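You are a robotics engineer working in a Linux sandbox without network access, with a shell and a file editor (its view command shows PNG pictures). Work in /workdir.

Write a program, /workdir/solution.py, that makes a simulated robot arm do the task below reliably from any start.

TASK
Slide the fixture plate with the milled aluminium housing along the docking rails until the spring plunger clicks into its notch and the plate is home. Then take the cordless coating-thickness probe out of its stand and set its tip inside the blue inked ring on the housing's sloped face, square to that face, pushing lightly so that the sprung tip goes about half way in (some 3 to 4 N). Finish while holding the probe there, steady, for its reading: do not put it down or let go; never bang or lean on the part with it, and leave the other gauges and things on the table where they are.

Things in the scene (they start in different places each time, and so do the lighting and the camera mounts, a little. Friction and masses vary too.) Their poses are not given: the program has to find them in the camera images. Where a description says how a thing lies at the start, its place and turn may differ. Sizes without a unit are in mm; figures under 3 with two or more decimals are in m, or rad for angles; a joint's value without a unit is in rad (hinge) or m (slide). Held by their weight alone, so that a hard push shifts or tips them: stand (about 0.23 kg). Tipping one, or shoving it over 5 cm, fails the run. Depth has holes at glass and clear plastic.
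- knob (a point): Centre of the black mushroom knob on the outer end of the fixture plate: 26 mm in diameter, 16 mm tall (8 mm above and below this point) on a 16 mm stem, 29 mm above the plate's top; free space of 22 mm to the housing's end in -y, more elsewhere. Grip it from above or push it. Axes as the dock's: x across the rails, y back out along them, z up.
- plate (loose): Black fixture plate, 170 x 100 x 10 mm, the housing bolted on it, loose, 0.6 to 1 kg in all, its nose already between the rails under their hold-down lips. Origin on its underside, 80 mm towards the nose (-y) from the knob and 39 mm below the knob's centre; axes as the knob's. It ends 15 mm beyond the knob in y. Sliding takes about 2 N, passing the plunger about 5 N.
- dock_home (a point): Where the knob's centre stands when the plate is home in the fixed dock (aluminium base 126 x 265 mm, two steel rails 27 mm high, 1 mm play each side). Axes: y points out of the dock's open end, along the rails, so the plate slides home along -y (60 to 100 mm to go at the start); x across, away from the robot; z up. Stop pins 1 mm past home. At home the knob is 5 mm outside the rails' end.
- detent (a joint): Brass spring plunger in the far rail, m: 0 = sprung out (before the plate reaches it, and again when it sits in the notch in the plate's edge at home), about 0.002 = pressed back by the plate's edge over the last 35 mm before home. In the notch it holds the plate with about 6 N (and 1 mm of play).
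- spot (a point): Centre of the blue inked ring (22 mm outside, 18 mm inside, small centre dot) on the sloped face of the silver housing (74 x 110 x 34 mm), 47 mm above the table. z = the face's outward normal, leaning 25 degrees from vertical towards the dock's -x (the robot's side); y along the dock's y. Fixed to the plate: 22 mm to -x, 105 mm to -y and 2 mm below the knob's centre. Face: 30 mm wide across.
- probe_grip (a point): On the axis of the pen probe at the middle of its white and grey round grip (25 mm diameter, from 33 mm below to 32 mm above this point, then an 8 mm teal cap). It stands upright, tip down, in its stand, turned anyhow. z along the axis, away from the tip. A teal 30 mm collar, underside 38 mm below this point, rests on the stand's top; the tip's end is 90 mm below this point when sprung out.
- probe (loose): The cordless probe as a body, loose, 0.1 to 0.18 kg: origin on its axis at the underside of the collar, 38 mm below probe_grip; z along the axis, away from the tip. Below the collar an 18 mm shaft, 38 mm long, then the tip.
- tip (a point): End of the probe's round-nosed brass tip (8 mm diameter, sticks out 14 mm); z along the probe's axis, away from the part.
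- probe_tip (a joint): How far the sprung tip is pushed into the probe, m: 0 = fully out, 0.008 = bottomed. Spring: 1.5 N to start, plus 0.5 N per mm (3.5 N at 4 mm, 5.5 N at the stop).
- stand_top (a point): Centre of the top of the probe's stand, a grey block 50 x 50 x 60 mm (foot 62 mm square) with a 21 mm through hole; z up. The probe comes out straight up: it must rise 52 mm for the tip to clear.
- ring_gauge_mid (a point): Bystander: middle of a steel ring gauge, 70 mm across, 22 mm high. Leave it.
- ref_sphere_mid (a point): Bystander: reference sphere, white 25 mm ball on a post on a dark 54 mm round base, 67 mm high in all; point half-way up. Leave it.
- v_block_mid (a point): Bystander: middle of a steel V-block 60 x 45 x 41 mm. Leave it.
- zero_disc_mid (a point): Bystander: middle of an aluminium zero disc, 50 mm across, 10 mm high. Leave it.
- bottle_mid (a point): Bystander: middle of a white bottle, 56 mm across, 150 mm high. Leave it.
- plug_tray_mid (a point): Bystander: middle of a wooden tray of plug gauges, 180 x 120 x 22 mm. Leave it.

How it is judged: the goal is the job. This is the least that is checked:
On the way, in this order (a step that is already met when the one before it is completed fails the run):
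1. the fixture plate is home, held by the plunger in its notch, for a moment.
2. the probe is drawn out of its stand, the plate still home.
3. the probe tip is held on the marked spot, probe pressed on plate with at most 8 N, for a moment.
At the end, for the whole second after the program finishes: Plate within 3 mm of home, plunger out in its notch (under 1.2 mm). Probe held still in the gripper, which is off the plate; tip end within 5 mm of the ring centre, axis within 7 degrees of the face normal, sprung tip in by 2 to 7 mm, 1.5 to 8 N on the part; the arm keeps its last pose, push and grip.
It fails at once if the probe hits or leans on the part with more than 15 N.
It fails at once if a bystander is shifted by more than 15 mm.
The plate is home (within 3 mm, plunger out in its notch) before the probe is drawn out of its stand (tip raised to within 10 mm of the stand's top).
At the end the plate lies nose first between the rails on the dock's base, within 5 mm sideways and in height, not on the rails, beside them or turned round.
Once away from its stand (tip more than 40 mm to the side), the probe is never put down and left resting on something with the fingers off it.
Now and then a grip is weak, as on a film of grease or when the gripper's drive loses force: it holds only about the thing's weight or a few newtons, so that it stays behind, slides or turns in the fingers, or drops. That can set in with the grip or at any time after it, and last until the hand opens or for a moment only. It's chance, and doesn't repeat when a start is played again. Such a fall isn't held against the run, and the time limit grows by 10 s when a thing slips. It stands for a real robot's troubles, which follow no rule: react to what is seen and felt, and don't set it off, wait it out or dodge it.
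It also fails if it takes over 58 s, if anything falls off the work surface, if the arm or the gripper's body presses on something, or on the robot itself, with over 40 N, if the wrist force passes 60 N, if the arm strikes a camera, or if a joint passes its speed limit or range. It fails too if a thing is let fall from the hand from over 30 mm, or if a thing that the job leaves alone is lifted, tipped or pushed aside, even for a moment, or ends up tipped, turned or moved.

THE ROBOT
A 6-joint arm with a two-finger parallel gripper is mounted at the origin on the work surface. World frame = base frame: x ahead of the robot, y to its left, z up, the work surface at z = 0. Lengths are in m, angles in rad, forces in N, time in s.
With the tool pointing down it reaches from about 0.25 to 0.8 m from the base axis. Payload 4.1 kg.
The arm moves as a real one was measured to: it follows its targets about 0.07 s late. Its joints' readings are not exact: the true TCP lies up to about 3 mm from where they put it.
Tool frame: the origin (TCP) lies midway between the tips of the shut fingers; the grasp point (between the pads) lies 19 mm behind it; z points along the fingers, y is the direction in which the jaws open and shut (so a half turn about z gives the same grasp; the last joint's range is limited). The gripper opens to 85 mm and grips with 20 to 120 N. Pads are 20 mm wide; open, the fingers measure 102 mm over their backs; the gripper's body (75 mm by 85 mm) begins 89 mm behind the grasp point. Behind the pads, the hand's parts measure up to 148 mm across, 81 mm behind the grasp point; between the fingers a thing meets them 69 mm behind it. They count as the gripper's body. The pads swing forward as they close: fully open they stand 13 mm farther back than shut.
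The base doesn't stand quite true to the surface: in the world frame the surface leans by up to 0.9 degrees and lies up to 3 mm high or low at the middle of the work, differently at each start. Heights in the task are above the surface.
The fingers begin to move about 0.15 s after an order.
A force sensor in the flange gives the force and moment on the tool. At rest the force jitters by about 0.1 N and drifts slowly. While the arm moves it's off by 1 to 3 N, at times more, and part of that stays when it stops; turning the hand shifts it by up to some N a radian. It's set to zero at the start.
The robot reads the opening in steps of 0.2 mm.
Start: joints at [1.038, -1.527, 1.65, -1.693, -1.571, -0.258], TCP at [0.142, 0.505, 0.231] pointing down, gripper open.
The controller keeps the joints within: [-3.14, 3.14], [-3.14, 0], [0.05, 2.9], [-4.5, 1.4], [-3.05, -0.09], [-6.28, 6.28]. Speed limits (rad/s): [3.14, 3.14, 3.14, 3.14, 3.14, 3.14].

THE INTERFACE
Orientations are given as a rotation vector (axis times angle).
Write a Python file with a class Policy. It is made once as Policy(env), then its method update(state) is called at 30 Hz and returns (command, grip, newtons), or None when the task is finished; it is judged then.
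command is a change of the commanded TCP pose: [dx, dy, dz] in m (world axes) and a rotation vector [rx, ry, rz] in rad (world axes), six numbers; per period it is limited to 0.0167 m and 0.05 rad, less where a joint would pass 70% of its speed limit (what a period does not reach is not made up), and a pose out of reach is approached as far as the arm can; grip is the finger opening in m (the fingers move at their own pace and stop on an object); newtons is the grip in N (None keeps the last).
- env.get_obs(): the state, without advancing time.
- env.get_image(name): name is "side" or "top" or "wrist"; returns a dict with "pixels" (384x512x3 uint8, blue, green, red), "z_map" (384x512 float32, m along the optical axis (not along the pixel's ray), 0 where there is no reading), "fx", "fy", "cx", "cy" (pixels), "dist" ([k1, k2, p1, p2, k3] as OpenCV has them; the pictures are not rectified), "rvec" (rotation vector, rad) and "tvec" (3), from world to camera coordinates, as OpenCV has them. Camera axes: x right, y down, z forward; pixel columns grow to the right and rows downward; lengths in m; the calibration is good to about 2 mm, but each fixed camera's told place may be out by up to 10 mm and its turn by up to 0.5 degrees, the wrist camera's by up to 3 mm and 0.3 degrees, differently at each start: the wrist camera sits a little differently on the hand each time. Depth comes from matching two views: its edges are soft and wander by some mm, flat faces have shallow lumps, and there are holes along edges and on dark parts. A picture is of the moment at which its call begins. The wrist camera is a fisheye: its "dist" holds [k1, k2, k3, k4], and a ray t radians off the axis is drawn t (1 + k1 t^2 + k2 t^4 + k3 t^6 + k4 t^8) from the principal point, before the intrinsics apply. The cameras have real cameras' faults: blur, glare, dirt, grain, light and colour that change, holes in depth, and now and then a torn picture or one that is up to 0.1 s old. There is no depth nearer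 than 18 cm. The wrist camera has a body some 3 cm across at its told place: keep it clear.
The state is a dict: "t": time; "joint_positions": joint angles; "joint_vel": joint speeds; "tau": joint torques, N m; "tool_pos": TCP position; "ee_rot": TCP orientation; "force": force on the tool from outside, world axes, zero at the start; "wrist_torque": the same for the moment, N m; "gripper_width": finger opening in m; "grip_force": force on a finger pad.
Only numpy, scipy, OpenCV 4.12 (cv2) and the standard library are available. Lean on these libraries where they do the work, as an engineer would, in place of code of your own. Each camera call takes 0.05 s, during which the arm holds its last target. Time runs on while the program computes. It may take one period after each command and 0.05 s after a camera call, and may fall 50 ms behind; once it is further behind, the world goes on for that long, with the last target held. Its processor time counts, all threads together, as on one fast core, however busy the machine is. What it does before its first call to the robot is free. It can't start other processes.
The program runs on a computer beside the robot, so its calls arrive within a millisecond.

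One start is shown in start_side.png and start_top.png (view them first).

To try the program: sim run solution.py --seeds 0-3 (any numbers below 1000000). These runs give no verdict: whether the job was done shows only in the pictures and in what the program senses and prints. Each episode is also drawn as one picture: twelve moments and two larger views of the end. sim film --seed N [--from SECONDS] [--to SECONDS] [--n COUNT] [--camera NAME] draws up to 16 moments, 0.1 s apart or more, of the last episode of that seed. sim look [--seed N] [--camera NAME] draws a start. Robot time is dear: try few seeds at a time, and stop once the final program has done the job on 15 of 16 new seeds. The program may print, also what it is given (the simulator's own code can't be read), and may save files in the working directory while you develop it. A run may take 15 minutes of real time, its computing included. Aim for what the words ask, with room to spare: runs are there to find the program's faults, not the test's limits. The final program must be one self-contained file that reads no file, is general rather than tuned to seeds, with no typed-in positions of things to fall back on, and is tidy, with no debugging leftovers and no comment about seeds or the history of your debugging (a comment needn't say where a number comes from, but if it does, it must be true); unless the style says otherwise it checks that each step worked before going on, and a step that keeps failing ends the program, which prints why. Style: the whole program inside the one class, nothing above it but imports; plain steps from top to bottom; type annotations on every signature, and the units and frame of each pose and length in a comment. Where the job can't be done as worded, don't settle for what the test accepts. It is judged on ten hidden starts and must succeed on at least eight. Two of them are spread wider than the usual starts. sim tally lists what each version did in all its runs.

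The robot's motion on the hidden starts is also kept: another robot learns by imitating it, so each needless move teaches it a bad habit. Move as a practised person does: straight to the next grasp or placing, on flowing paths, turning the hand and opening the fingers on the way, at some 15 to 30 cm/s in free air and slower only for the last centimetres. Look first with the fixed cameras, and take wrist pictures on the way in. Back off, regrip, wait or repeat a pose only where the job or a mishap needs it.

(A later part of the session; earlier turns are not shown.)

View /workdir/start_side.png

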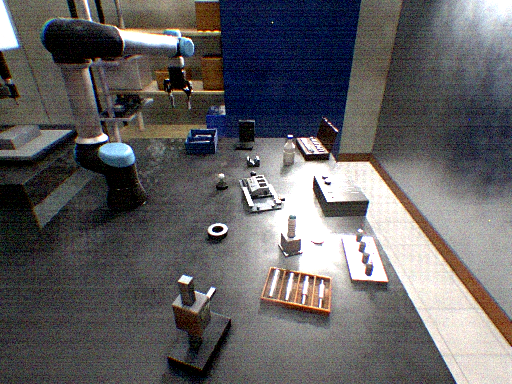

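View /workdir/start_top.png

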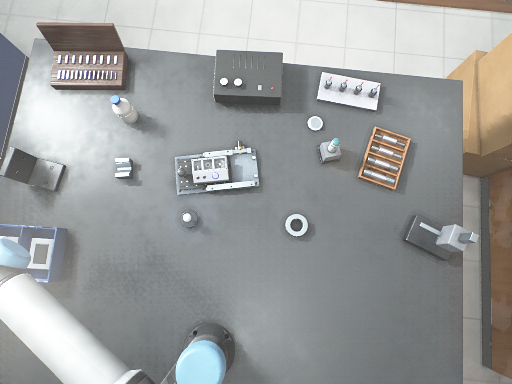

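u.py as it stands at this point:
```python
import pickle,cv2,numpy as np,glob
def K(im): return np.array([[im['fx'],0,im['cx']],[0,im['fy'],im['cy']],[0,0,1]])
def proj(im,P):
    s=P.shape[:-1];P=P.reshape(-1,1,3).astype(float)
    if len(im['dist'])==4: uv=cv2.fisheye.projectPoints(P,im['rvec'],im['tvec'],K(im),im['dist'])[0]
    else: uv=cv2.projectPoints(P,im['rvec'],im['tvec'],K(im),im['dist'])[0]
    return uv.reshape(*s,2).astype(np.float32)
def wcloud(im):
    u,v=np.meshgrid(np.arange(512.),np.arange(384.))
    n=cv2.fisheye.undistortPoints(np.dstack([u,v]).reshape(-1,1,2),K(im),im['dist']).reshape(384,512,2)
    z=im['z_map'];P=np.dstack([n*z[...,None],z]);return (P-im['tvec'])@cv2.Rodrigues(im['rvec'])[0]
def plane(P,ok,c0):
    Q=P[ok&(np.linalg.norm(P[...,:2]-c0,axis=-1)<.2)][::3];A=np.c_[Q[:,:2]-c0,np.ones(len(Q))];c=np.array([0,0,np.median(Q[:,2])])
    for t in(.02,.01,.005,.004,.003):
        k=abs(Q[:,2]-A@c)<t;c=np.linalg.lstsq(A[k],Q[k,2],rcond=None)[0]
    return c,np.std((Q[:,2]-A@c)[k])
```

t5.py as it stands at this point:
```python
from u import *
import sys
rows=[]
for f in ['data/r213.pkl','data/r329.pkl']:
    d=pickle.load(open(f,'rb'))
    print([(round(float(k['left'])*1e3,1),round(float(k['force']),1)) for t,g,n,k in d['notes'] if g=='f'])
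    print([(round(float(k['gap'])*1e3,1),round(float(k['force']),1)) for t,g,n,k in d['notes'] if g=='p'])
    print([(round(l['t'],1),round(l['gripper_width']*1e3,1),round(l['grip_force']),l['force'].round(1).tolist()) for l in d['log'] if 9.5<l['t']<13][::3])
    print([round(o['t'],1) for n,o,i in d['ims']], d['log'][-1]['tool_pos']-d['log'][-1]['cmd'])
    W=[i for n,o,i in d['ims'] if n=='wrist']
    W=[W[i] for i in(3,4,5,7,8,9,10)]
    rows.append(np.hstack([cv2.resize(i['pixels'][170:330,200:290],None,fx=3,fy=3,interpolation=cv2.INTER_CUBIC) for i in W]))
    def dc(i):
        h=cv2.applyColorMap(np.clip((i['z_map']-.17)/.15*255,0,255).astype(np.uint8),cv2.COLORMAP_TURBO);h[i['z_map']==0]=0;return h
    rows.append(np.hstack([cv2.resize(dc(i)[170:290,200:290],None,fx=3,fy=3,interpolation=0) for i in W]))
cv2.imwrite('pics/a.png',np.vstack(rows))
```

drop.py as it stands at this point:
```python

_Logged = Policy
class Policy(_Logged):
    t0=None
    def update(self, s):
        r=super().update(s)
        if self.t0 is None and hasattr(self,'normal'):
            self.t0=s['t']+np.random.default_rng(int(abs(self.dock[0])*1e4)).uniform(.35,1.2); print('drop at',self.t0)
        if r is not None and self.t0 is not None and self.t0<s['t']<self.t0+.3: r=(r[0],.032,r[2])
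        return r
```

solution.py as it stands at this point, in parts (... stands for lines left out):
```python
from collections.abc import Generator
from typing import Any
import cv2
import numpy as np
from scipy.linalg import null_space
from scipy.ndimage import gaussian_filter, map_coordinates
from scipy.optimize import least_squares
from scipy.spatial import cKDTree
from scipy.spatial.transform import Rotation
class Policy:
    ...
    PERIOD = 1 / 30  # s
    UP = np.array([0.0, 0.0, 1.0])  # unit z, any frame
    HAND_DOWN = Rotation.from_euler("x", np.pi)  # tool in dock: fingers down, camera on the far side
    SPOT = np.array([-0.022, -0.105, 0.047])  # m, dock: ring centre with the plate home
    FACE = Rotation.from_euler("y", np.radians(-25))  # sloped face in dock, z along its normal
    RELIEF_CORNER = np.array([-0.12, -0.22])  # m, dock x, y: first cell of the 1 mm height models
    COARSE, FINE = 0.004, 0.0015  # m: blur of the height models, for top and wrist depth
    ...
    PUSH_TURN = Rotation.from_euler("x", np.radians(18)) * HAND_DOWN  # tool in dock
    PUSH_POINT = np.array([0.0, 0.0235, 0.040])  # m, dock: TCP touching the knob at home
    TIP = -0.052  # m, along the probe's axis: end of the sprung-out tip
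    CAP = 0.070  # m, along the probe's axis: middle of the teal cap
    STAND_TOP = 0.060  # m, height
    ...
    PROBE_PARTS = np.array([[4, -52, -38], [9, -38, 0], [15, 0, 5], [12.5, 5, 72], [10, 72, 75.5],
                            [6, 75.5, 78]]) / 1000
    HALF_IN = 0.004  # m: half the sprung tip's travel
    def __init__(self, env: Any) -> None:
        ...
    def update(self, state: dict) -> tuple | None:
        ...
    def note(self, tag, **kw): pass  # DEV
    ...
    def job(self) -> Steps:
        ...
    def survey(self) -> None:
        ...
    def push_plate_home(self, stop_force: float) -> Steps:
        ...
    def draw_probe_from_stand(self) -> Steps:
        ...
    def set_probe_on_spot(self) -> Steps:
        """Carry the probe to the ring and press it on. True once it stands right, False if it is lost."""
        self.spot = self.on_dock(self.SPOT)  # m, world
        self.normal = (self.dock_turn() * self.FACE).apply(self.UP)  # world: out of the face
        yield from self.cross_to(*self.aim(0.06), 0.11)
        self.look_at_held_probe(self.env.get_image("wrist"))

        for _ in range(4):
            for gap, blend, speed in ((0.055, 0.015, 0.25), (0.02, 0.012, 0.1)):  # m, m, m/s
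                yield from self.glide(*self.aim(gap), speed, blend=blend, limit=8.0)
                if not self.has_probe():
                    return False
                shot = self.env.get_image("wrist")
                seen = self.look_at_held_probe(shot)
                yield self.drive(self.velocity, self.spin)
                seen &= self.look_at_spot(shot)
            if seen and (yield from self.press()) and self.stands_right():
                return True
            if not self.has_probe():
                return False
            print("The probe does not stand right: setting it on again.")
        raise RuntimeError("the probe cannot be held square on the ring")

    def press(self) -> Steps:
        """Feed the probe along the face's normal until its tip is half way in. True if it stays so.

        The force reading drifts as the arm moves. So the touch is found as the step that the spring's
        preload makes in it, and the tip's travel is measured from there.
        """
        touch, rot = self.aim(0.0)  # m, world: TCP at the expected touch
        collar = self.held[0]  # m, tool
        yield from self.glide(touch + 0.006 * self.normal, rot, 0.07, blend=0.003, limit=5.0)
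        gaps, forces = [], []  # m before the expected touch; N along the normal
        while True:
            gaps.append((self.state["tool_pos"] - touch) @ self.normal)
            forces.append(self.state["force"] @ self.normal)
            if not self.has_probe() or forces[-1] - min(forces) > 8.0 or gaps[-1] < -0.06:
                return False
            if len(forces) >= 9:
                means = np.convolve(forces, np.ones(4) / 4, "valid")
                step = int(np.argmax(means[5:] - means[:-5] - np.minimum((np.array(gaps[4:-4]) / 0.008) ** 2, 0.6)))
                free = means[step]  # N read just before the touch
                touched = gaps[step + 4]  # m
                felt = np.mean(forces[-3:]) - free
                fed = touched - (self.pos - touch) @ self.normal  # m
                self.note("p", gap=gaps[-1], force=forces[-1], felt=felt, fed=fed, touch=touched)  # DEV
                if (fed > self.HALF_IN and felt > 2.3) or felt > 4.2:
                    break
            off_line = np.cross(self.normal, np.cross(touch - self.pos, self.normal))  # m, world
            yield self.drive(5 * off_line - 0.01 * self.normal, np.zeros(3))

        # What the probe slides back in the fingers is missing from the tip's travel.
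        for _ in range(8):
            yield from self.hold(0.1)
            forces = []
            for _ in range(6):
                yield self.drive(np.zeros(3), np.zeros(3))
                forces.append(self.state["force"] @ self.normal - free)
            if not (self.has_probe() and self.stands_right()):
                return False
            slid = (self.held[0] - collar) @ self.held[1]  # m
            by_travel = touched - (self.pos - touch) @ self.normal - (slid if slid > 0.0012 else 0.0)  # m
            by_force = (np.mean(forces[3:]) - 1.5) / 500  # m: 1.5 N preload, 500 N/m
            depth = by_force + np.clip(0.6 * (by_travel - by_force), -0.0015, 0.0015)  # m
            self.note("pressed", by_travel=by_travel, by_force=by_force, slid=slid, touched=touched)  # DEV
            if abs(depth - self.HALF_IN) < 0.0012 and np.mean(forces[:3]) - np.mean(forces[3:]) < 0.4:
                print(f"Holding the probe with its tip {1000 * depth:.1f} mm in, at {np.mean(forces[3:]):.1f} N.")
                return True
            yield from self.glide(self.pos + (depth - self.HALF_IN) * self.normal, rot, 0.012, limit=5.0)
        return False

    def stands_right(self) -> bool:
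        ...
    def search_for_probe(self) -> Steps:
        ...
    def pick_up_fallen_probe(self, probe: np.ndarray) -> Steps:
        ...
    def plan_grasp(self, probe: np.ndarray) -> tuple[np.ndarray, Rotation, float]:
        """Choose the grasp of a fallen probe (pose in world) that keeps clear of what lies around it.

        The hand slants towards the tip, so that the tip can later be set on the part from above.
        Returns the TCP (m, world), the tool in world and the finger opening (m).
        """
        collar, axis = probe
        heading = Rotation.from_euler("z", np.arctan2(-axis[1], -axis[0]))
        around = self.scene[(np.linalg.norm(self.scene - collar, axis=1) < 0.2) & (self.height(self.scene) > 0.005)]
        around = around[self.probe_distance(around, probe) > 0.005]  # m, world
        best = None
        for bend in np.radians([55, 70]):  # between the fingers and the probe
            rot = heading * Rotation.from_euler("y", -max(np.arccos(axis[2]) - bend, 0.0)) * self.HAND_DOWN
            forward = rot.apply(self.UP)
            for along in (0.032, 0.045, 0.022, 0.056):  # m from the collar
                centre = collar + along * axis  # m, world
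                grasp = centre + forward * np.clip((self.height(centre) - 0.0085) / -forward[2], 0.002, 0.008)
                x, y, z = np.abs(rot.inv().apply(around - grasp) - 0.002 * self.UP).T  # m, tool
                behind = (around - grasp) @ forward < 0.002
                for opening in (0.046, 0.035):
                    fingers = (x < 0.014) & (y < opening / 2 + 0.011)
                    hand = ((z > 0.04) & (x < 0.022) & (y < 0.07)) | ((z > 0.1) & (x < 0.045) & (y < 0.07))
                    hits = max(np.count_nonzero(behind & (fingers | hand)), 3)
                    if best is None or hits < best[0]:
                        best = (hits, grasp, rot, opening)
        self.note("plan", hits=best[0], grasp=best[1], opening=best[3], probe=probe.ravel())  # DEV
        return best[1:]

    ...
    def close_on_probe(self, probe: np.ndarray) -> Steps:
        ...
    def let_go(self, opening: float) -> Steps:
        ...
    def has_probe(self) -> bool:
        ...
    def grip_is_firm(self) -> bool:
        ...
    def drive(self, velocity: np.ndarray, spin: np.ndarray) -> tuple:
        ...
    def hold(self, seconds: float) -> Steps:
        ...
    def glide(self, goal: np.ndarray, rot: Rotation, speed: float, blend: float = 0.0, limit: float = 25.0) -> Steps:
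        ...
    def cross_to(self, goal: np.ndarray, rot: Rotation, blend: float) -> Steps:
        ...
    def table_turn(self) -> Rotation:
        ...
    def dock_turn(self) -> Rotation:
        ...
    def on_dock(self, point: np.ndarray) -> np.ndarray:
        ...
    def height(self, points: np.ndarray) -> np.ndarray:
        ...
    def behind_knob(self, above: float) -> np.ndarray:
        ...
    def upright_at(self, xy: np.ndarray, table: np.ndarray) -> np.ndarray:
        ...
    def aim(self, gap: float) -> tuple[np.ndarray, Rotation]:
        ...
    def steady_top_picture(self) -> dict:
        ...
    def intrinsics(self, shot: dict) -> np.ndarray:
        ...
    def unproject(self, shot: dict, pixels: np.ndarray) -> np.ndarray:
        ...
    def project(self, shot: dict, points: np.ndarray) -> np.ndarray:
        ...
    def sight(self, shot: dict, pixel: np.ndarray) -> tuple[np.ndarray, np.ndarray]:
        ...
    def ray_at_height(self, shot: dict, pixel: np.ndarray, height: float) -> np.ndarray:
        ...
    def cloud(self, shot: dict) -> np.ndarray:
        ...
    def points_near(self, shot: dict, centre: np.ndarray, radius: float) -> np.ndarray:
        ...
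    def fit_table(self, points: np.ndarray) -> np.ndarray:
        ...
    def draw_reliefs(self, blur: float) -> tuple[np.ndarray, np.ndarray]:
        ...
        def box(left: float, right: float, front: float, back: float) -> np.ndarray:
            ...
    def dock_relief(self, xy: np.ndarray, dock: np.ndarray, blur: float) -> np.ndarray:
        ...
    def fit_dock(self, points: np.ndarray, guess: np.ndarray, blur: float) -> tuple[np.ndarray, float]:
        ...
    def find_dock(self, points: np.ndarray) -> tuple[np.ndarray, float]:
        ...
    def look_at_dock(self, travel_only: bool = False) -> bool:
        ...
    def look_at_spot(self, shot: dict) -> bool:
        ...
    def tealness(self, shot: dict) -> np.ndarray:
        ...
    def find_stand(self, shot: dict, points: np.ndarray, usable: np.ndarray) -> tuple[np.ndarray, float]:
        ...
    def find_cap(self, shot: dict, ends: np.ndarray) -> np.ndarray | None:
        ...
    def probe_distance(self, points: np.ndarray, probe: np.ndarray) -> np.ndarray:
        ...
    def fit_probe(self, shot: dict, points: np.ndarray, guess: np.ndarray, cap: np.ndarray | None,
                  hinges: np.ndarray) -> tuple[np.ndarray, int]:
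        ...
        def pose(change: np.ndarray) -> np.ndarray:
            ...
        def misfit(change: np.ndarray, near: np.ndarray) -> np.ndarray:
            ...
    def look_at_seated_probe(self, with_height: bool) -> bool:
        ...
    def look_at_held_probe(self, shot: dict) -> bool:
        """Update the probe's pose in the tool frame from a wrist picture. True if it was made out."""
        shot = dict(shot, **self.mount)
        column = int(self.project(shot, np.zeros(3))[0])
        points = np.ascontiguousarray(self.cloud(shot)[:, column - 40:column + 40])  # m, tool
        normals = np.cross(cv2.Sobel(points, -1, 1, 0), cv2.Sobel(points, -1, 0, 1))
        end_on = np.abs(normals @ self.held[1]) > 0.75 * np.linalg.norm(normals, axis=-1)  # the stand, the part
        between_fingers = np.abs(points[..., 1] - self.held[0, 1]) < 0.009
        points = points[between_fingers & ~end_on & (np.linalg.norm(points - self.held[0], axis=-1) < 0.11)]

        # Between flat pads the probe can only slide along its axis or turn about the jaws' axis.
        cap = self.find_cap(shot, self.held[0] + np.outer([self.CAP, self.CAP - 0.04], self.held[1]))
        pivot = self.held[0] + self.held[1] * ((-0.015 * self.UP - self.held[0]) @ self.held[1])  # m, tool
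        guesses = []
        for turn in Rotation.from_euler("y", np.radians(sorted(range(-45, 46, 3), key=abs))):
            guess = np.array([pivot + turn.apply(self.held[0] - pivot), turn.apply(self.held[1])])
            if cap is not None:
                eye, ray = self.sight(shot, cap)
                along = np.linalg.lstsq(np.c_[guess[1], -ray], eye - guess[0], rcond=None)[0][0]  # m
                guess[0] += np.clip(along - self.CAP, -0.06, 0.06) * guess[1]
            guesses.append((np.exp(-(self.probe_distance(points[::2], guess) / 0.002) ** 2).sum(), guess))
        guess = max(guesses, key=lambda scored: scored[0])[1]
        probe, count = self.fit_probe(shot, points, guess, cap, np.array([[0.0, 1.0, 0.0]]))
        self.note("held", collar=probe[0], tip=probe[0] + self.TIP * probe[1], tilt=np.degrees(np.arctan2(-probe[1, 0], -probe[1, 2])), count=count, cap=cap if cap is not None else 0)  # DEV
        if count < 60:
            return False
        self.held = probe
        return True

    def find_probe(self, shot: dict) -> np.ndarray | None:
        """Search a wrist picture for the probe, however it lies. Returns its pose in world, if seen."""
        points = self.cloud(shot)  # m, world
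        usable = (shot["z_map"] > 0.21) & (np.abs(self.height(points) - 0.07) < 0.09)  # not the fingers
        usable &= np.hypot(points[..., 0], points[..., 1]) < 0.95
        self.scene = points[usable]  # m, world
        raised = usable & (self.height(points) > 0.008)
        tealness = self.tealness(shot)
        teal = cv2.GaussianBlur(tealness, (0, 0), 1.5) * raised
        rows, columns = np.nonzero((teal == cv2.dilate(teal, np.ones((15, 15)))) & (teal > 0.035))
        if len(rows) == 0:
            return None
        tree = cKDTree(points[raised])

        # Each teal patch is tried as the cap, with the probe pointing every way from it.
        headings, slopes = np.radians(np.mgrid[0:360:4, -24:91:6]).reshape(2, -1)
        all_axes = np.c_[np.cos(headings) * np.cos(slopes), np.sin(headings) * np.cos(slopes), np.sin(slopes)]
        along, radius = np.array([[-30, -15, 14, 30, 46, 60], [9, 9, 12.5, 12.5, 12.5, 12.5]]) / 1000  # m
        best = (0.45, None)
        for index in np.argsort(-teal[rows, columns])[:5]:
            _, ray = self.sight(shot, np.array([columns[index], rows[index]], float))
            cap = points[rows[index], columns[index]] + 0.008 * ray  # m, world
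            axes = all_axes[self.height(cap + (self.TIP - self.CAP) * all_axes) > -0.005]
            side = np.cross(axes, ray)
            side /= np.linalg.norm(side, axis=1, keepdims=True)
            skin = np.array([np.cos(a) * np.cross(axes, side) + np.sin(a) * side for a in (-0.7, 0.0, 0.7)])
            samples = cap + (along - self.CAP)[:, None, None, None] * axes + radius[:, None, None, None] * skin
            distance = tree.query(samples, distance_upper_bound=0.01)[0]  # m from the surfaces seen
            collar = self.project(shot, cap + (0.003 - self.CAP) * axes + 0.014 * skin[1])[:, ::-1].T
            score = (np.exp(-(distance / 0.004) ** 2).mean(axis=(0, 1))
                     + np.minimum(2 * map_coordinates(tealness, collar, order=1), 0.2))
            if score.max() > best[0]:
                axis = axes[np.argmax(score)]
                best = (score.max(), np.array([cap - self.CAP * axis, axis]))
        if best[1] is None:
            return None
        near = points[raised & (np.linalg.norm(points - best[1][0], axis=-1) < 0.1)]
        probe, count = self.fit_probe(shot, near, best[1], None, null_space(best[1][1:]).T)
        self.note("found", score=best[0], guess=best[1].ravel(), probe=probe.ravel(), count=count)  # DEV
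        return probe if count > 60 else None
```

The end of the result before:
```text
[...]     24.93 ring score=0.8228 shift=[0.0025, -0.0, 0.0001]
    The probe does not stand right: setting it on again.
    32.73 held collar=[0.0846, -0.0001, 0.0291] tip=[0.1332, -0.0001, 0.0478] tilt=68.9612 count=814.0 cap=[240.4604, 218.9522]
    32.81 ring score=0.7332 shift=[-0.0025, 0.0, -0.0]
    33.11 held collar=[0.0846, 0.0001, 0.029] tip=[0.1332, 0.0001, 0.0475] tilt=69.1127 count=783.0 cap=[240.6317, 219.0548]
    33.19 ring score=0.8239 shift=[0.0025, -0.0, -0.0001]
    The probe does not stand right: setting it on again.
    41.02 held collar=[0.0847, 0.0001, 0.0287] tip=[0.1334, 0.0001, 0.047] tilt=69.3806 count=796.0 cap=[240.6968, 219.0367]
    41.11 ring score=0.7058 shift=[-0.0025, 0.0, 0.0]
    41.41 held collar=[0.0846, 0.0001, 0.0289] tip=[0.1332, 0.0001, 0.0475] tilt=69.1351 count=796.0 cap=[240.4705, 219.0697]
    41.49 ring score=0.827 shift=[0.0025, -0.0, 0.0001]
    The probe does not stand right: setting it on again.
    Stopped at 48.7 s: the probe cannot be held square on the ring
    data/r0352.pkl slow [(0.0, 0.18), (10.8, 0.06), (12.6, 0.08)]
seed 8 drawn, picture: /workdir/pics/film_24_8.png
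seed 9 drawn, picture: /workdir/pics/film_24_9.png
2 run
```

```bash
cd /workdir; cat > t8.py <<'E'
from u import *
import sys
rows=[]
for f in sys.argv[1:]:
    d=pickle.load(open(f,'rb'));N=[(t,g,n,k) for t,g,n,k in d['notes'] if g in('found','held')]
    i0=[i for i,x in enumerate(N) if x[1]=='found'][0]
    i1=[i for i,x in enumerate(N) if x[1]=='held' and i>i0][0]
    S=N[i1-2:i1+6];a=[];b=[]
    for t,g,n,k in S:
        im=d['ims'][n-1][2];x=im['pixels'].copy()
        h=cv2.applyColorMap(np.clip((im['z_map']-.17)/.2*255,0,255).astype(np.uint8),cv2.COLORMAP_TURBO);h[im['z_map']==0]=0
        x=cv2.resize(x[120:340,180:300],None,fx=2,fy=2);cv2.putText(x,f'{t:.1f}{g}',(2,15),0,.6,(0,255,255));a.append(x);b.append(cv2.resize(h[120:340,180:300],None,fx=2,fy=2))
    pad=lambda r:np.hstack(r+[np.zeros_like(r[0])]*(8-len(r)))
    rows+=[pad(a),pad(b)]
    print([(round(l['t'],1),round(l['gripper_width']*1e3,1),round(l['grip_force'])) for l in d['log'] if S[1][0]<l['t']<S[-1][0]][::6])
cv2.imwrite('pics/a.png',np.vstack(rows))
E
python3 t8.py data/r8640.pkl data/r0352.pkl
```

View /workdir/pics/a.png

View /workdir/pics/film_24_8.png

```text
[(14.6, 46.1, 0), (14.8, 46.1, 0), (14.9, 46.1, 0), (15.2, 46.1, 0), (15.3, 46.1, 0), (15.6, 46.1, 0), (15.8, 46.1, 0), (15.9, 30.2, 0), (16.2, 21.5, 39), (16.4, 21.5, 40), (16.6, 21.5, 40), (16.9, 21.5, 39), (17.1, 21.5, 40), (17.2, 21.5, 40), (17.4, 21.5, 40), (17.6, 21.5, 40), (17.9, 21.5, 40), (18.1, 21.5, 40), (18.2, 21.5, 40), (18.4, 21.5, 40), (18.6, 21.5, 40), (18.9, 21.5, 40), (19.1, 21.5, 40), (19.4, 21.5, 40), (19.6, 21.5, 40), (19.8, 21.5, 40), (20.0, 21.5, 40), (20.2, 21.5, 40), (20.4, 21.5, 40), (20.6, 21.5, 40), (20.8, 21.5, 40), (21.0, 21.5, 40), (21.2, 21.5, 40), (21.4, 21.5, 40), (21.6, 21.5, 40), (21.8, 21.5, 40), (22.0, 21.5, 40), (22.2, 21.5, 40), (22.4, 21.5, 40), (22.6, 21.5, 40), (22.8, 21.5, 40), (23.0, 21.5, 40), (23.2, 21.5, 40), (23.4, 21.5, 40), (23.6, 21.5, 40), (23.8, 21.5, 40), (24.0, 21.5, 40),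 (24.2, 21.5, 40), (24.4, 21.5, 40), (24.6, 21.5, 40), (24.8, 21.5, 40), (25.0, 21.5, 40), (25.2, 21.5, 40), (25.4, 21.5, 40), (25.6, 21.5, 40), (25.8, 21.5, 40), (26.0, 21.5, 40)]
[(12.7, 46.1, 0), (12.9, 46.1, 0), (13.1, 46.1, 0), (13.3, 46.1, 0), (13.5, 46.1, 0), (13.7, 46.1, 0), (13.9, 46.1, 0), (14.1, 35.1, 0), (14.4, 21.5, 41), (14.6, 21.5, 41), (14.8, 21.5, 41), (15.0, 21.5, 41), (15.2, 21.5, 41), (15.4, 21.5, 41), (15.6, 21.5, 41), (15.9, 21.5, 41), (16.1, 21.5, 41), (16.3, 21.5, 41), (16.5, 21.5, 41), (16.8, 21.5, 41), (17.0, 21.5, 41), (17.2, 21.5, 41), (17.4, 21.5, 41), (17.6, 21.5, 41), (17.8, 21.5, 41), (18.0, 21.5, 41), (18.2, 21.5, 41), (18.4, 21.5, 41), (18.6, 21.5, 41), (18.8, 21.5, 41), (19.0, 21.5, 41), (19.2, 21.5, 41), (19.4, 21.5, 41), (19.6, 21.5, 41), (19.8, 21.5, 41), (20.0, 21.5, 41), (20.2, 21.5, 41), (20.4, 21.5, 41), (20.6, 21.5, 41), (20.8, 21.5, 41), (21.0, 21.5, 41), (21.2, 21.5, 41), (21.4, 21.5, 41), (21.6, 21.5, 41), (21.8, 21.5, 41), (22.0, 21.5, 41), (22.2, 21.5, 41), (22.4, 21.5, 41), (22.6, 21.5, 41), (22.8, 21.5, 41), (23.0, 21.5, 41), (23.2, 21.5, 41), (23.4, 21.5, 41), (23.6, 21.5, 41), (23.8, 21.5, 41), (24.0, 21.5, 41), (24.2, 21.5, 41), (24.4, 21.5, 41)]
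```

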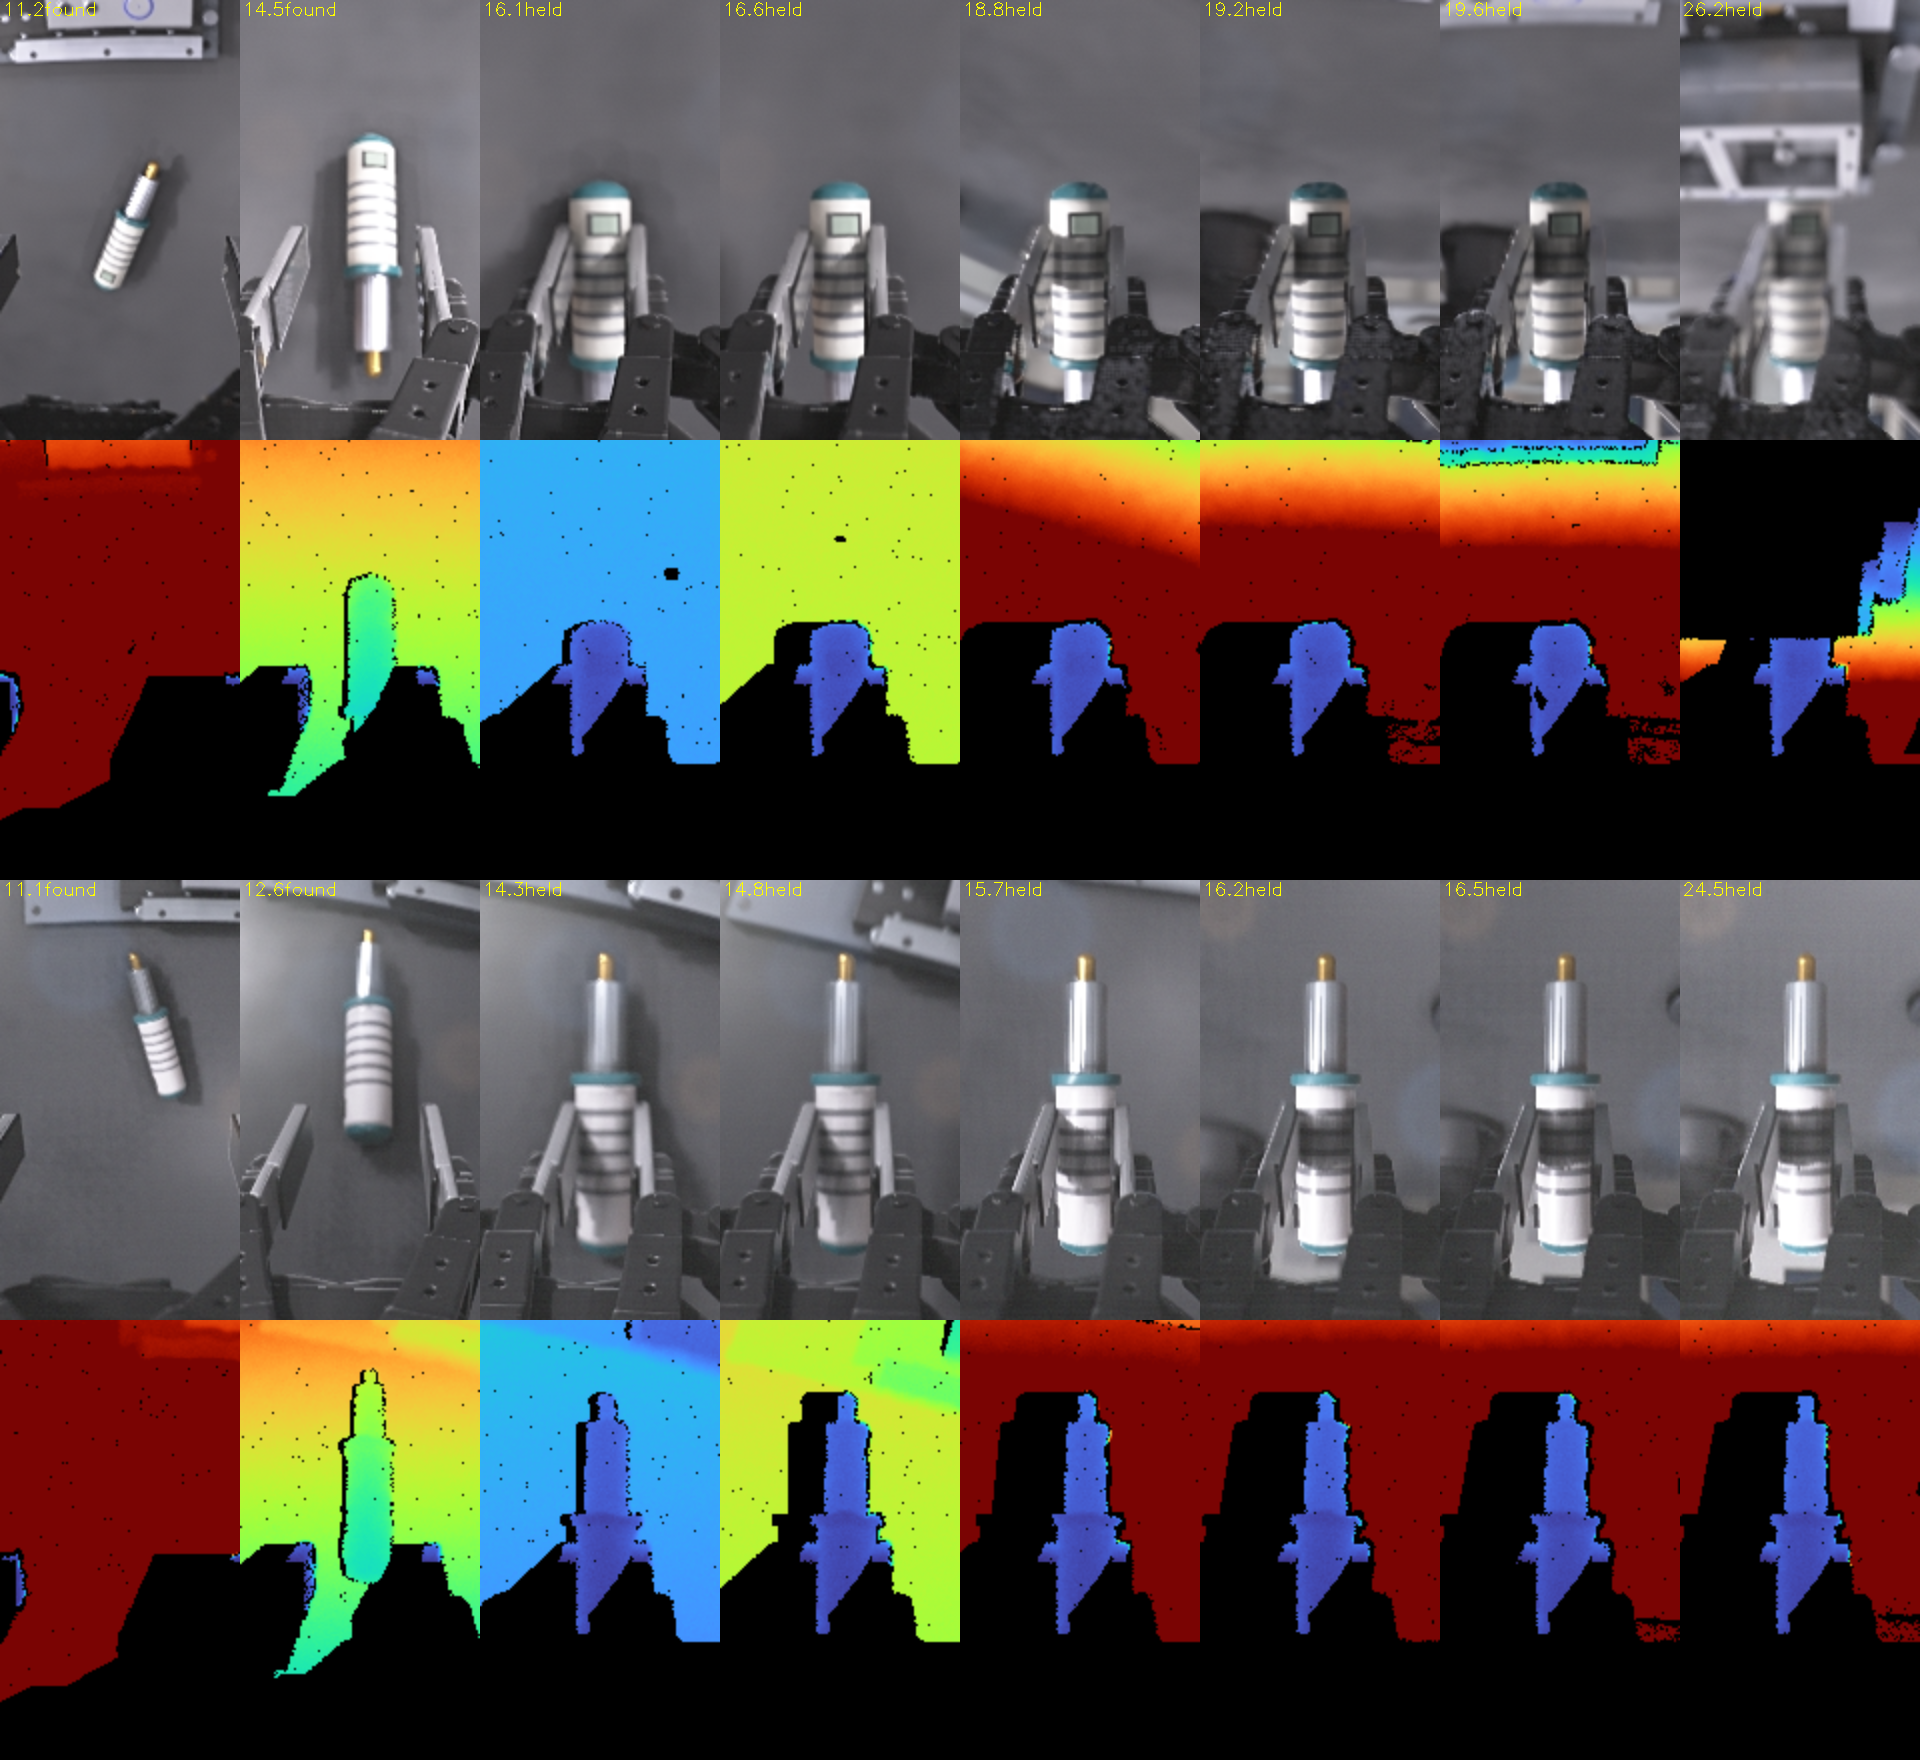

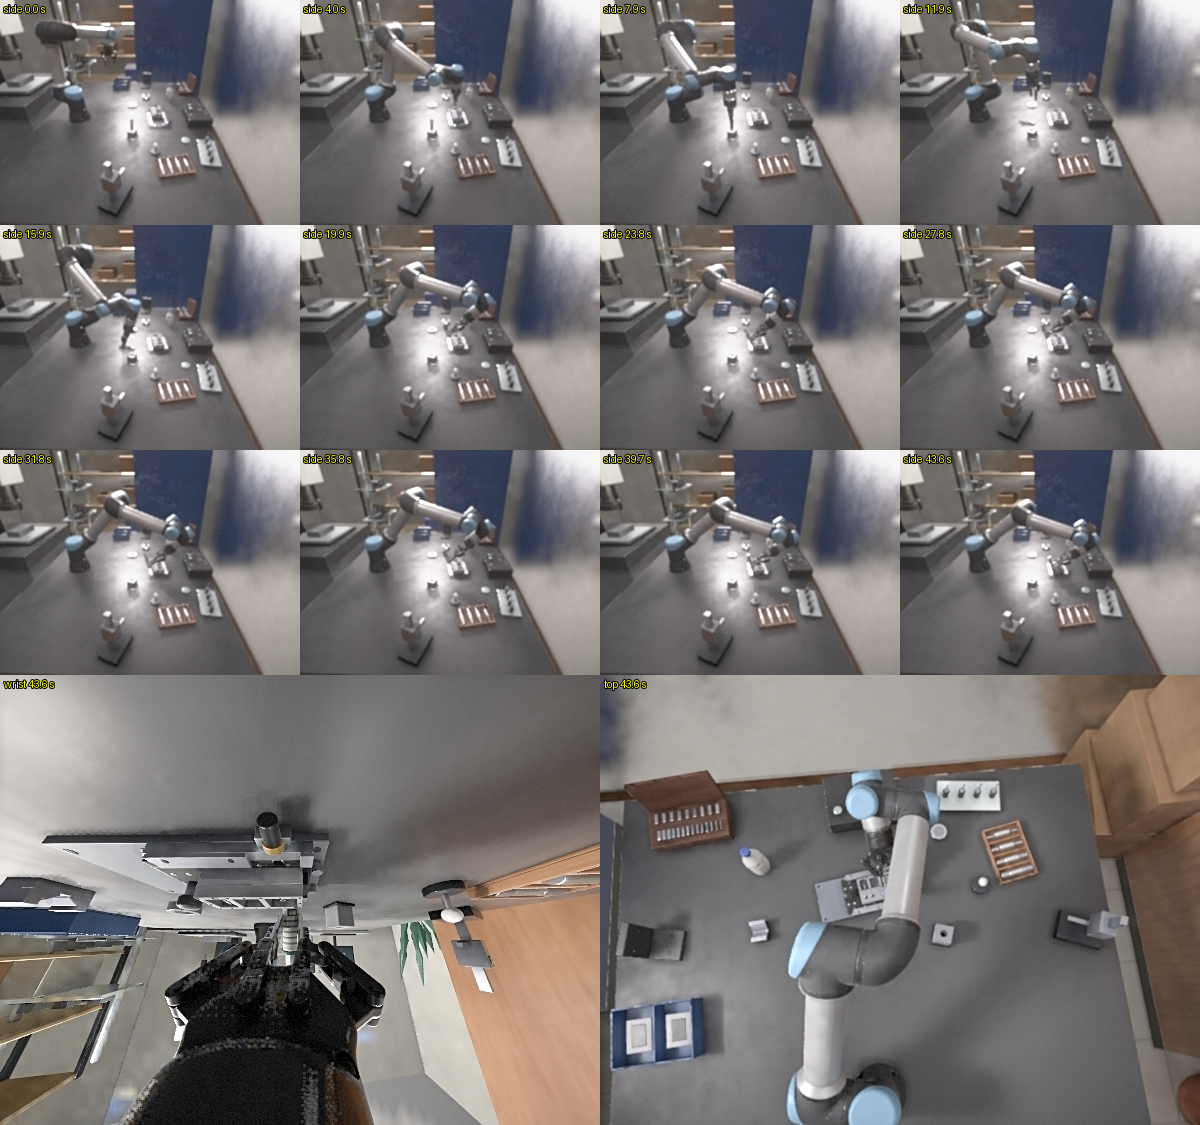

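```bash
cd /workdir; python3 - <<'E'
s=open('solution.py').read()
def between(a,b,new):
    global s
    i=s.index(a);j=s.index(b,i) if b else len(s);s=s[:i]+new+s[j:]
between("        # Between flat pads","        probe, count = self.fit_probe(shot, points, guess, cap, np.array([[0.0, 1.0",'''        # Between flat pads the probe can only turn about the jaws' axis or slide along its own.
        # Seen end-on, its cap shows the slide; seen from the side, its outline in depth does.
        cap = None
        if self.held[1, 2] < -0.85:
            cap = self.find_cap(shot, self.held[0] + np.outer([self.CAP, self.CAP - 0.04], self.held[1]))
        pivot = self.held[0] + self.held[1] * ((-0.012 * self.UP - self.held[0]) @ self.held[1])  # m, tool
        guesses = []
        for turn in Rotation.from_euler("y", np.radians(np.arange(-45, 46, 3))):
            collar, axis = pivot + turn.apply(self.held[0] - pivot), turn.apply(self.held[1])  # tool
            slides = [0.0, -0.005, 0.005, -0.012, -0.02, -0.03]  # m along the axis
            if cap is not None:
                eye, ray = self.sight(shot, cap)
                along = np.linalg.lstsq(np.c_[axis, -ray], eye - collar, rcond=None)[0][0]  # m
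                slides = [np.clip(along - self.CAP, -0.06, 0.06)]
            guesses += [np.array([collar + slide * axis, axis]) for slide in slides]
        sample = points[::len(points) // 300 + 1]
        guess = max(guesses, key=lambda probe: np.exp(-(self.probe_distance(sample, probe) / 0.002) ** 2).sum()
                    * (1 - 3 * np.linalg.norm(probe[0] - self.held[0])))
''')
between("    def find_probe",None,'''    def find_probe(self, shot: dict) -> np.ndarray | None:
        """Search a wrist picture for the probe, however it lies. Returns its pose in world, if seen."""
        points = self.cloud(shot)  # m, world
        height = self.height(points)  # m
        raised = (height > 0.008) & (height < 0.16) & (np.hypot(points[..., 0], points[..., 1]) < 0.95)
        raised &= shot["z_map"] > 0.21  # not the fingers
        self.scene = points[raised]  # m, world
        tealness = cv2.GaussianBlur(self.tealness(shot), (0, 0), 1.2)
        teal = tealness * raised
        rows, columns = np.nonzero((teal == cv2.dilate(teal, np.ones((15, 15)))) & (teal > 0.025))
        tree = cKDTree(self.scene)

        def likeness(collars: np.ndarray, axes: np.ndarray, ray: np.ndarray) -> np.ndarray:
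            """How well probe poses (world), seen along `ray`, match the picture: at best about 1.3."""
            side = np.cross(axes, ray)
            side /= np.linalg.norm(side, axis=1, keepdims=True)
            front = np.cross(axes, side)

            def at(along: float, radius: float, angle: float) -> np.ndarray:  # mm, mm, rad; gives m, world
                return collars + (along * axes + radius * (np.cos(angle) * front + np.sin(angle) * side)) / 1000

            def filled(samples: list) -> np.ndarray:
                return np.exp(-(tree.query(samples, distance_upper_bound=0.01)[0] / 0.004) ** 2).mean(axis=0)

            skin = [at(along, 9 if along < 0 else 12.5, angle)
                    for along in (-33, -21, -9, 15, 40, 62) for angle in (-0.6, 0.0, 0.6)]
            air = [at(92, 9, 0.0), at(-62, 9, 0.0), at(35, 23, -1.1), at(35, 23, 1.1)]
            bands = self.project(shot, np.array([at(2.5, 15, 0.0), at(73, 9, 0.0)]))
            colour = map_coordinates(tealness, [bands[..., 1], bands[..., 0]], order=1)
            return filled(skin) - 0.5 * filled(air) + np.minimum(2 * colour, 0.15).sum(axis=0)

        # Each teal patch is tried as the cap and as the collar, with the probe pointing every way.
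        headings, slopes = np.radians(np.mgrid[0:360:4, -24:91:6]).reshape(2, -1)
        all_axes = np.c_[np.cos(headings) * np.cos(slopes), np.sin(headings) * np.cos(slopes), np.sin(slopes)]
        best = (0.75, None)
        for index in np.argsort(-teal[rows, columns])[:5]:
            _, ray = self.sight(shot, np.array([columns[index], rows[index]], float))
            for along, radius in ((0.073, 0.008), (0.0025, 0.014)):  # m
                collars = points[rows[index], columns[index]] + radius * ray - along * all_axes  # m, world
                above = np.minimum(self.height(collars + self.TIP * all_axes), self.height(collars + self.CAP * all_axes)) > 0
                if not above.any():
                    continue
                choice = np.argmax(likeness(collars[above], all_axes[above], ray))
                guess = np.array([collars[above][choice], all_axes[above][choice]])
                near = self.scene[tree.query_ball_point(guess[0], 0.095)]
                probe, _ = self.fit_probe(shot, near, guess, None, null_space(guess[1:]).T)
                score = likeness(probe[:1], probe[1:], ray)[0]
                self.note("h", score=score, probe=probe.ravel(), teal=teal[rows[index], columns[index]])  # DEV
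                if score > best[0]:
                    best = (score, probe)
        self.note("found", score=best[0], probe=0 if best[1] is None else best[1].ravel())  # DEV
        return best[1]
''')
s=s.replace('''        around = self.scene[(np.linalg.norm(self.scene - collar, axis=1) < 0.2) & (self.height(self.scene) > 0.005)]
        around = around[self.probe_distance(around, probe) > 0.005]  # m, world''','''        around = self.scene[np.linalg.norm(self.scene - collar, axis=1) < 0.2]
        around = around[self.probe_distance(around, probe) > 0.006]  # m, world''')
s=s.replace("hand)), 3)","hand)), 10)").replace("                    if best is None or hits","                    self.note('h', hits=hits)  # DEV\n                    if best is None or hits")
s=s.replace('''                if (fed > self.HALF_IN and felt > 2.3) or felt > 4.2:
                    break
''','''                if (fed > self.HALF_IN and felt > 2.3) or felt > 4.2:
                    break
                if gaps[-1] < -0.012 and felt < 0.8:
                    return False
''')
s=s.replace("if seen and (yield from self.press()) and self.stands_right():","if seen and (yield from self.press()):")
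open('solution.py','w').write(s)
E
sed -i 's/r=(r\[0\],.032/r=(r[0],.037/' drop.py
cat > off4.py <<'E'
import pickle,sys,time,numpy as np,solution
from scipy.spatial.transform import Rotation
np.set_printoptions(suppress=True,linewidth=200)
class E:
    def get_image(s,n):
        if n=='top': s.i=(s.i+1)%3; return s.T[s.i]
        return s.w
for f in sys.argv[1:]:
    d=pickle.load(open(f,'rb'));e=E();e.i=0;e.T=[i for n,o,i in d['ims'] if n=='top']
    p=solution.Policy(e);hs=[]
    def note(t,**k):
        if t=='h': hs.append(round(float(k.get('score',k.get('hits'))),2))
        else: print(t,{a:np.round(np.asarray(b,float),4).tolist() for a,b in k.items()},hs);hs.clear()
    p.note=note
    def at(k):
        _,o,e.w=d['ims'][k];p.state=o;p.pos=o['tool_pos'];p.rot=Rotation.from_rotvec(o['ee_rot'])
    at(0);p.survey();pr=None;c=0
    for t,g,n,k in d['notes']:
        at(n-1);t0=time.process_time()
        if g=='dock' and t<3: p.look_at_dock()
        if g=='seated': p.find_probe(e.w)
        if g=='found':
            pr=p.find_probe(e.w);print('   ',time.process_time()-t0)
            if pr is not None: p.plan_grasp(pr)
        if g=='held' and pr is not None and c<5:
            if c==0: p.held=p.rot.inv().apply([pr[0]-p.pos,pr[1]])*[1,0,1];print(p.held)
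            c+=1;p.look_at_held_probe(e.w);print('   ',time.process_time()-t0)
E
OMP_NUM_THREADS=1 python3 off4.py data/r8640.pkl data/r0352.pkl
```

```text
survey {'dock': [0.5683, 0.0387, 0.1358, 0.074], 'fit': 0.85, 'stand_fit': 0.4374, 'stand': [0.4217, -0.2276]} []
dock {'dock': [0.5681, 0.0439, 0.1511, 0.0771], 'share': 0.9029, 'h': -0.0006} []
dock {'dock': [0.5681, 0.0446, 0.1471, 0.0766], 'share': 0.8777, 'h': -0.0005} []
found {'score': 0.7725, 'probe': [0.4326, -0.2326, 0.0617, -0.179, 0.1099, 0.9777]} [0.77, 0.37, 0.57, 0.56, 0.32, 0.5, 0.53, 0.39, 0.42, 0.45]
found {'score': 1.2272, 'probe': [0.3827, -0.0834, 0.0141, -0.9747, 0.2216, -0.0296]} [0.59, 1.2, 0.63, 1.22, 1.23, 0.29, 0.77, 0.62, 0.37]
    0.14758578700000002
plan {'hits': 10.0, 'grasp': [0.3548, -0.077, 0.0087], 'opening': 0.046, 'probe': [0.3827, -0.0834, 0.0141, -0.9747, 0.2216, -0.0296]} [10.0, 10.0, 10.0, 10.0, 10.0, 10.0, 10.0, 10.0, 10.0, 10.0, 10.0, 10.0, 10.0, 10.0, 10.0, 10.0]
found {'score': 1.2181, 'probe': [0.3844, -0.0845, 0.0138, -0.9723, 0.2331, -0.0162]} [0.64, 1.22, 0.63, 0.69, 0.98, 0.57, 0.56, 0.78, 0.57]
    0.15243921800000004
plan {'hits': 10.0, 'grasp': [0.3565, -0.0778, 0.0087], 'opening': 0.046, 'probe': [0.3844, -0.0845, 0.0138, -0.9723, 0.2331, -0.0162]} [10.0, 10.0, 10.0, 10.0, 10.0, 10.0, 10.0, 10.0, 10.0, 10.0, 10.0, 10.0, 10.0, 10.0, 10.0, 10.0]
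found {'score': 1.2281, 'probe': [0.3848, -0.0842, 0.0138, -0.9731, 0.2297, -0.02]} [0.57, 1.23, 0.66, 0.69, 1.22, 0.74, 0.56, 0.47, 0.66]
    0.15376340900000018
plan {'hits': 10.0, 'grasp': [0.3569, -0.0776, 0.0087], 'opening': 0.046, 'probe': [0.3848, -0.0842, 0.0138, -0.9731, 0.2297, -0.02]} [10.0, 10.0, 10.0, 10.0, 10.0, 10.0, 10.0, 10.0, 10.0, 10.0, 10.0, 10.0, 10.0, 10.0, 10.0, 10.0]
found {'score': 1.1808, 'probe': [0.3842, -0.0846, 0.0134, -0.9733, 0.2287, -0.0174]} [0.57, 1.18, 0.6, 1.17, 1.15, 0.29, 0.75, 0.82, 0.53]
    0.1528767689999999
plan {'hits': 10.0, 'grasp': [0.356, -0.0779, 0.0087], 'opening': 0.046, 'probe': [0.3842, -0.0846, 0.0134, -0.9733, 0.2287, -0.0174]} [10.0, 10.0, 10.0, 10.0, 10.0, 10.0, 10.0, 10.0, 10.0, 10.0, 10.0, 10.0, 10.0, 10.0, 10.0, 10.0]
found {'score': 0.8069, 'probe': [0.3859, -0.0841, 0.014, -0.9715, 0.2356, -0.0276]} [0.73, 0.81, 0.81, 0.78, 0.72, 0.48, 0.63, 0.53, 0.64, 0.37]
    0.21117647099999992
plan {'hits': 10.0, 'grasp': [0.358, -0.0773, 0.0087], 'opening': 0.046, 'probe': [0.3859, -0.0841, 0.014, -0.9715, 0.2356, -0.0276]} [10.0, 10.0, 10.0, 10.0, 11.0, 10.0, 10.0, 10.0, 10.0, 10.0, 10.0, 10.0, 14.0, 10.0, 10.0, 10.0]
[[-0.04629091  0.         -0.0199731 ]
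 [ 0.94268831 -0.          0.33333914]]
held {'collar': [-0.0456, -0.0009, -0.0189], 'tip': [-0.0951, -0.0009, -0.0349], 'tilt': -107.8317, 'count': 907.0, 'cap': 0.0} []
    0.022696999000000107
held {'collar': [-0.0493, -0.0007, -0.0185], 'tip': [-0.0993, -0.0007, -0.0329], 'tilt': -106.0124, 'count': 938.0, 'cap': 0.0} []
    0.02057571799999991
held {'collar': [-0.0487, -0.0008, -0.0191], 'tip': [-0.0985, -0.0008, -0.0341], 'tilt': -106.7563, 'count': 935.0, 'cap': 0.0} []
    0.018784727000000112
held {'collar': [-0.0487, -0.0008, -0.0191], 'tip': [-0.0985, -0.0008, -0.0341], 'tilt': -106.7571, 'count': 960.0, 'cap': 0.0} []
    0.017885777000000047
held {'collar': [-0.0478, -0.0009, -0.0197], 'tip': [-0.0973, -0.0009, -0.0356], 'tilt': -107.7953, 'count': 922.0, 'cap': 0.0} []
    0.021711888000000013
survey {'dock': [0.6471, -0.0084, 0.1223, 0.0952], 'fit': 0.778, 'stand_fit': 0.3809, 'stand': [0.4721, 0.2153]} []
dock {'dock': [0.6389, -0.0149, 0.1467, 0.0976], 'share': 0.9069, 'h': 0.0008} []
found {'score': 0.75, 'probe': 0.0} [0.67, 0.35, 0.32, 0.53, 0.61, 0.6, 0.6, 0.58]
found {'score': 0.75, 'probe': 0.0} [0.68, 0.32, 0.73, 0.54, 0.32, 0.67, 0.63, 0.44, 0.21, 0.27]
found {'score': 1.2438, 'probe': [0.5, -0.0455, 0.0168, -0.9181, -0.3947, -0.0347]} [0.59, 1.22, 0.64, 1.23, 1.24, 0.17, 0.3, 0.36, 0.48, 0.64]
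    0.16968052499999997
plan {'hits': 10.0, 'grasp': [0.4747, -0.0563, 0.0097], 'opening': 0.046, 'probe': [0.5, -0.0455, 0.0168, -0.9181, -0.3947, -0.0347]} [10.0, 10.0, 10.0, 10.0, 10.0, 10.0, 10.0, 10.0, 10.0, 10.0, 10.0, 10.0, 10.0, 10.0, 10.0, 10.0]
found {'score': 1.2405, 'probe': [0.5002, -0.0455, 0.017, -0.9184, -0.3944, -0.0321]} [0.63, 1.23, 1.24, 0.75, 0.36, 0.54, 0.54, 0.6, 0.47]
    0.16037371200000017
plan {'hits': 10.0, 'grasp': [0.4751, -0.0563, 0.0097], 'opening': 0.046, 'probe': [0.5002, -0.0455, 0.017, -0.9184, -0.3944, -0.0321]} [10.0, 10.0, 10.0, 10.0, 10.0, 10.0, 10.0, 10.0, 10.0, 10.0, 10.0, 10.0, 10.0, 10.0, 10.0, 10.0]
found {'score': 1.2623, 'probe': [0.4981, -0.0452, 0.0164, -0.9157, -0.4013, -0.0224]} [1.26, 0.68, 0.64, 1.26, 0.66, 0.62, 0.42, 0.41, 0.41, 0.39]
    0.17598631800000009
plan {'hits': 10.0, 'grasp': [0.4821, -0.0522, 0.0097], 'opening': 0.046, 'probe': [0.4981, -0.0452, 0.0164, -0.9157, -0.4013, -0.0224]} [12.0, 12.0, 25.0, 16.0, 10.0, 10.0, 38.0, 29.0, 10.0, 10.0, 19.0, 10.0, 10.0, 10.0, 33.0, 24.0]
[[ 0.02058033 -0.          0.00074743]
 [-0.9394393  -0.         -0.34269851]]
held {'collar': [0.022, 0.0014, 0.0014], 'tip': [0.071, 0.0014, 0.019], 'tilt': 70.2296, 'count': 1883.0, 'cap': 0.0} []
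    0.022230178999999683
held {'collar': [0.0223, 0.0012, 0.0015], 'tip': [0.0712, 0.0012, 0.0192], 'tilt': 70.1022, 'count': 1868.0, 'cap': 0.0} []
    0.021725408
held {'collar': [0.0222, 0.0014, 0.0015], 'tip': [0.0711, 0.0014, 0.0192], 'tilt': 70.1342, 'count': 1850.0, 'cap': 0.0} []
    0.019590628
held {'collar': [0.0221, 0.0013, 0.0014], 'tip': [0.071, 0.0013, 0.0192], 'tilt': 70.0056, 'count': 1864.0, 'cap': 0.0} []
    0.019259186999999844
held {'collar': [0.0221, 0.0012, 0.0013], 'tip': [0.071, 0.0012, 0.0189], 'tilt': 70.2092, 'count': 1875.0, 'cap': 0.0} []
    0.02005698800000033
```

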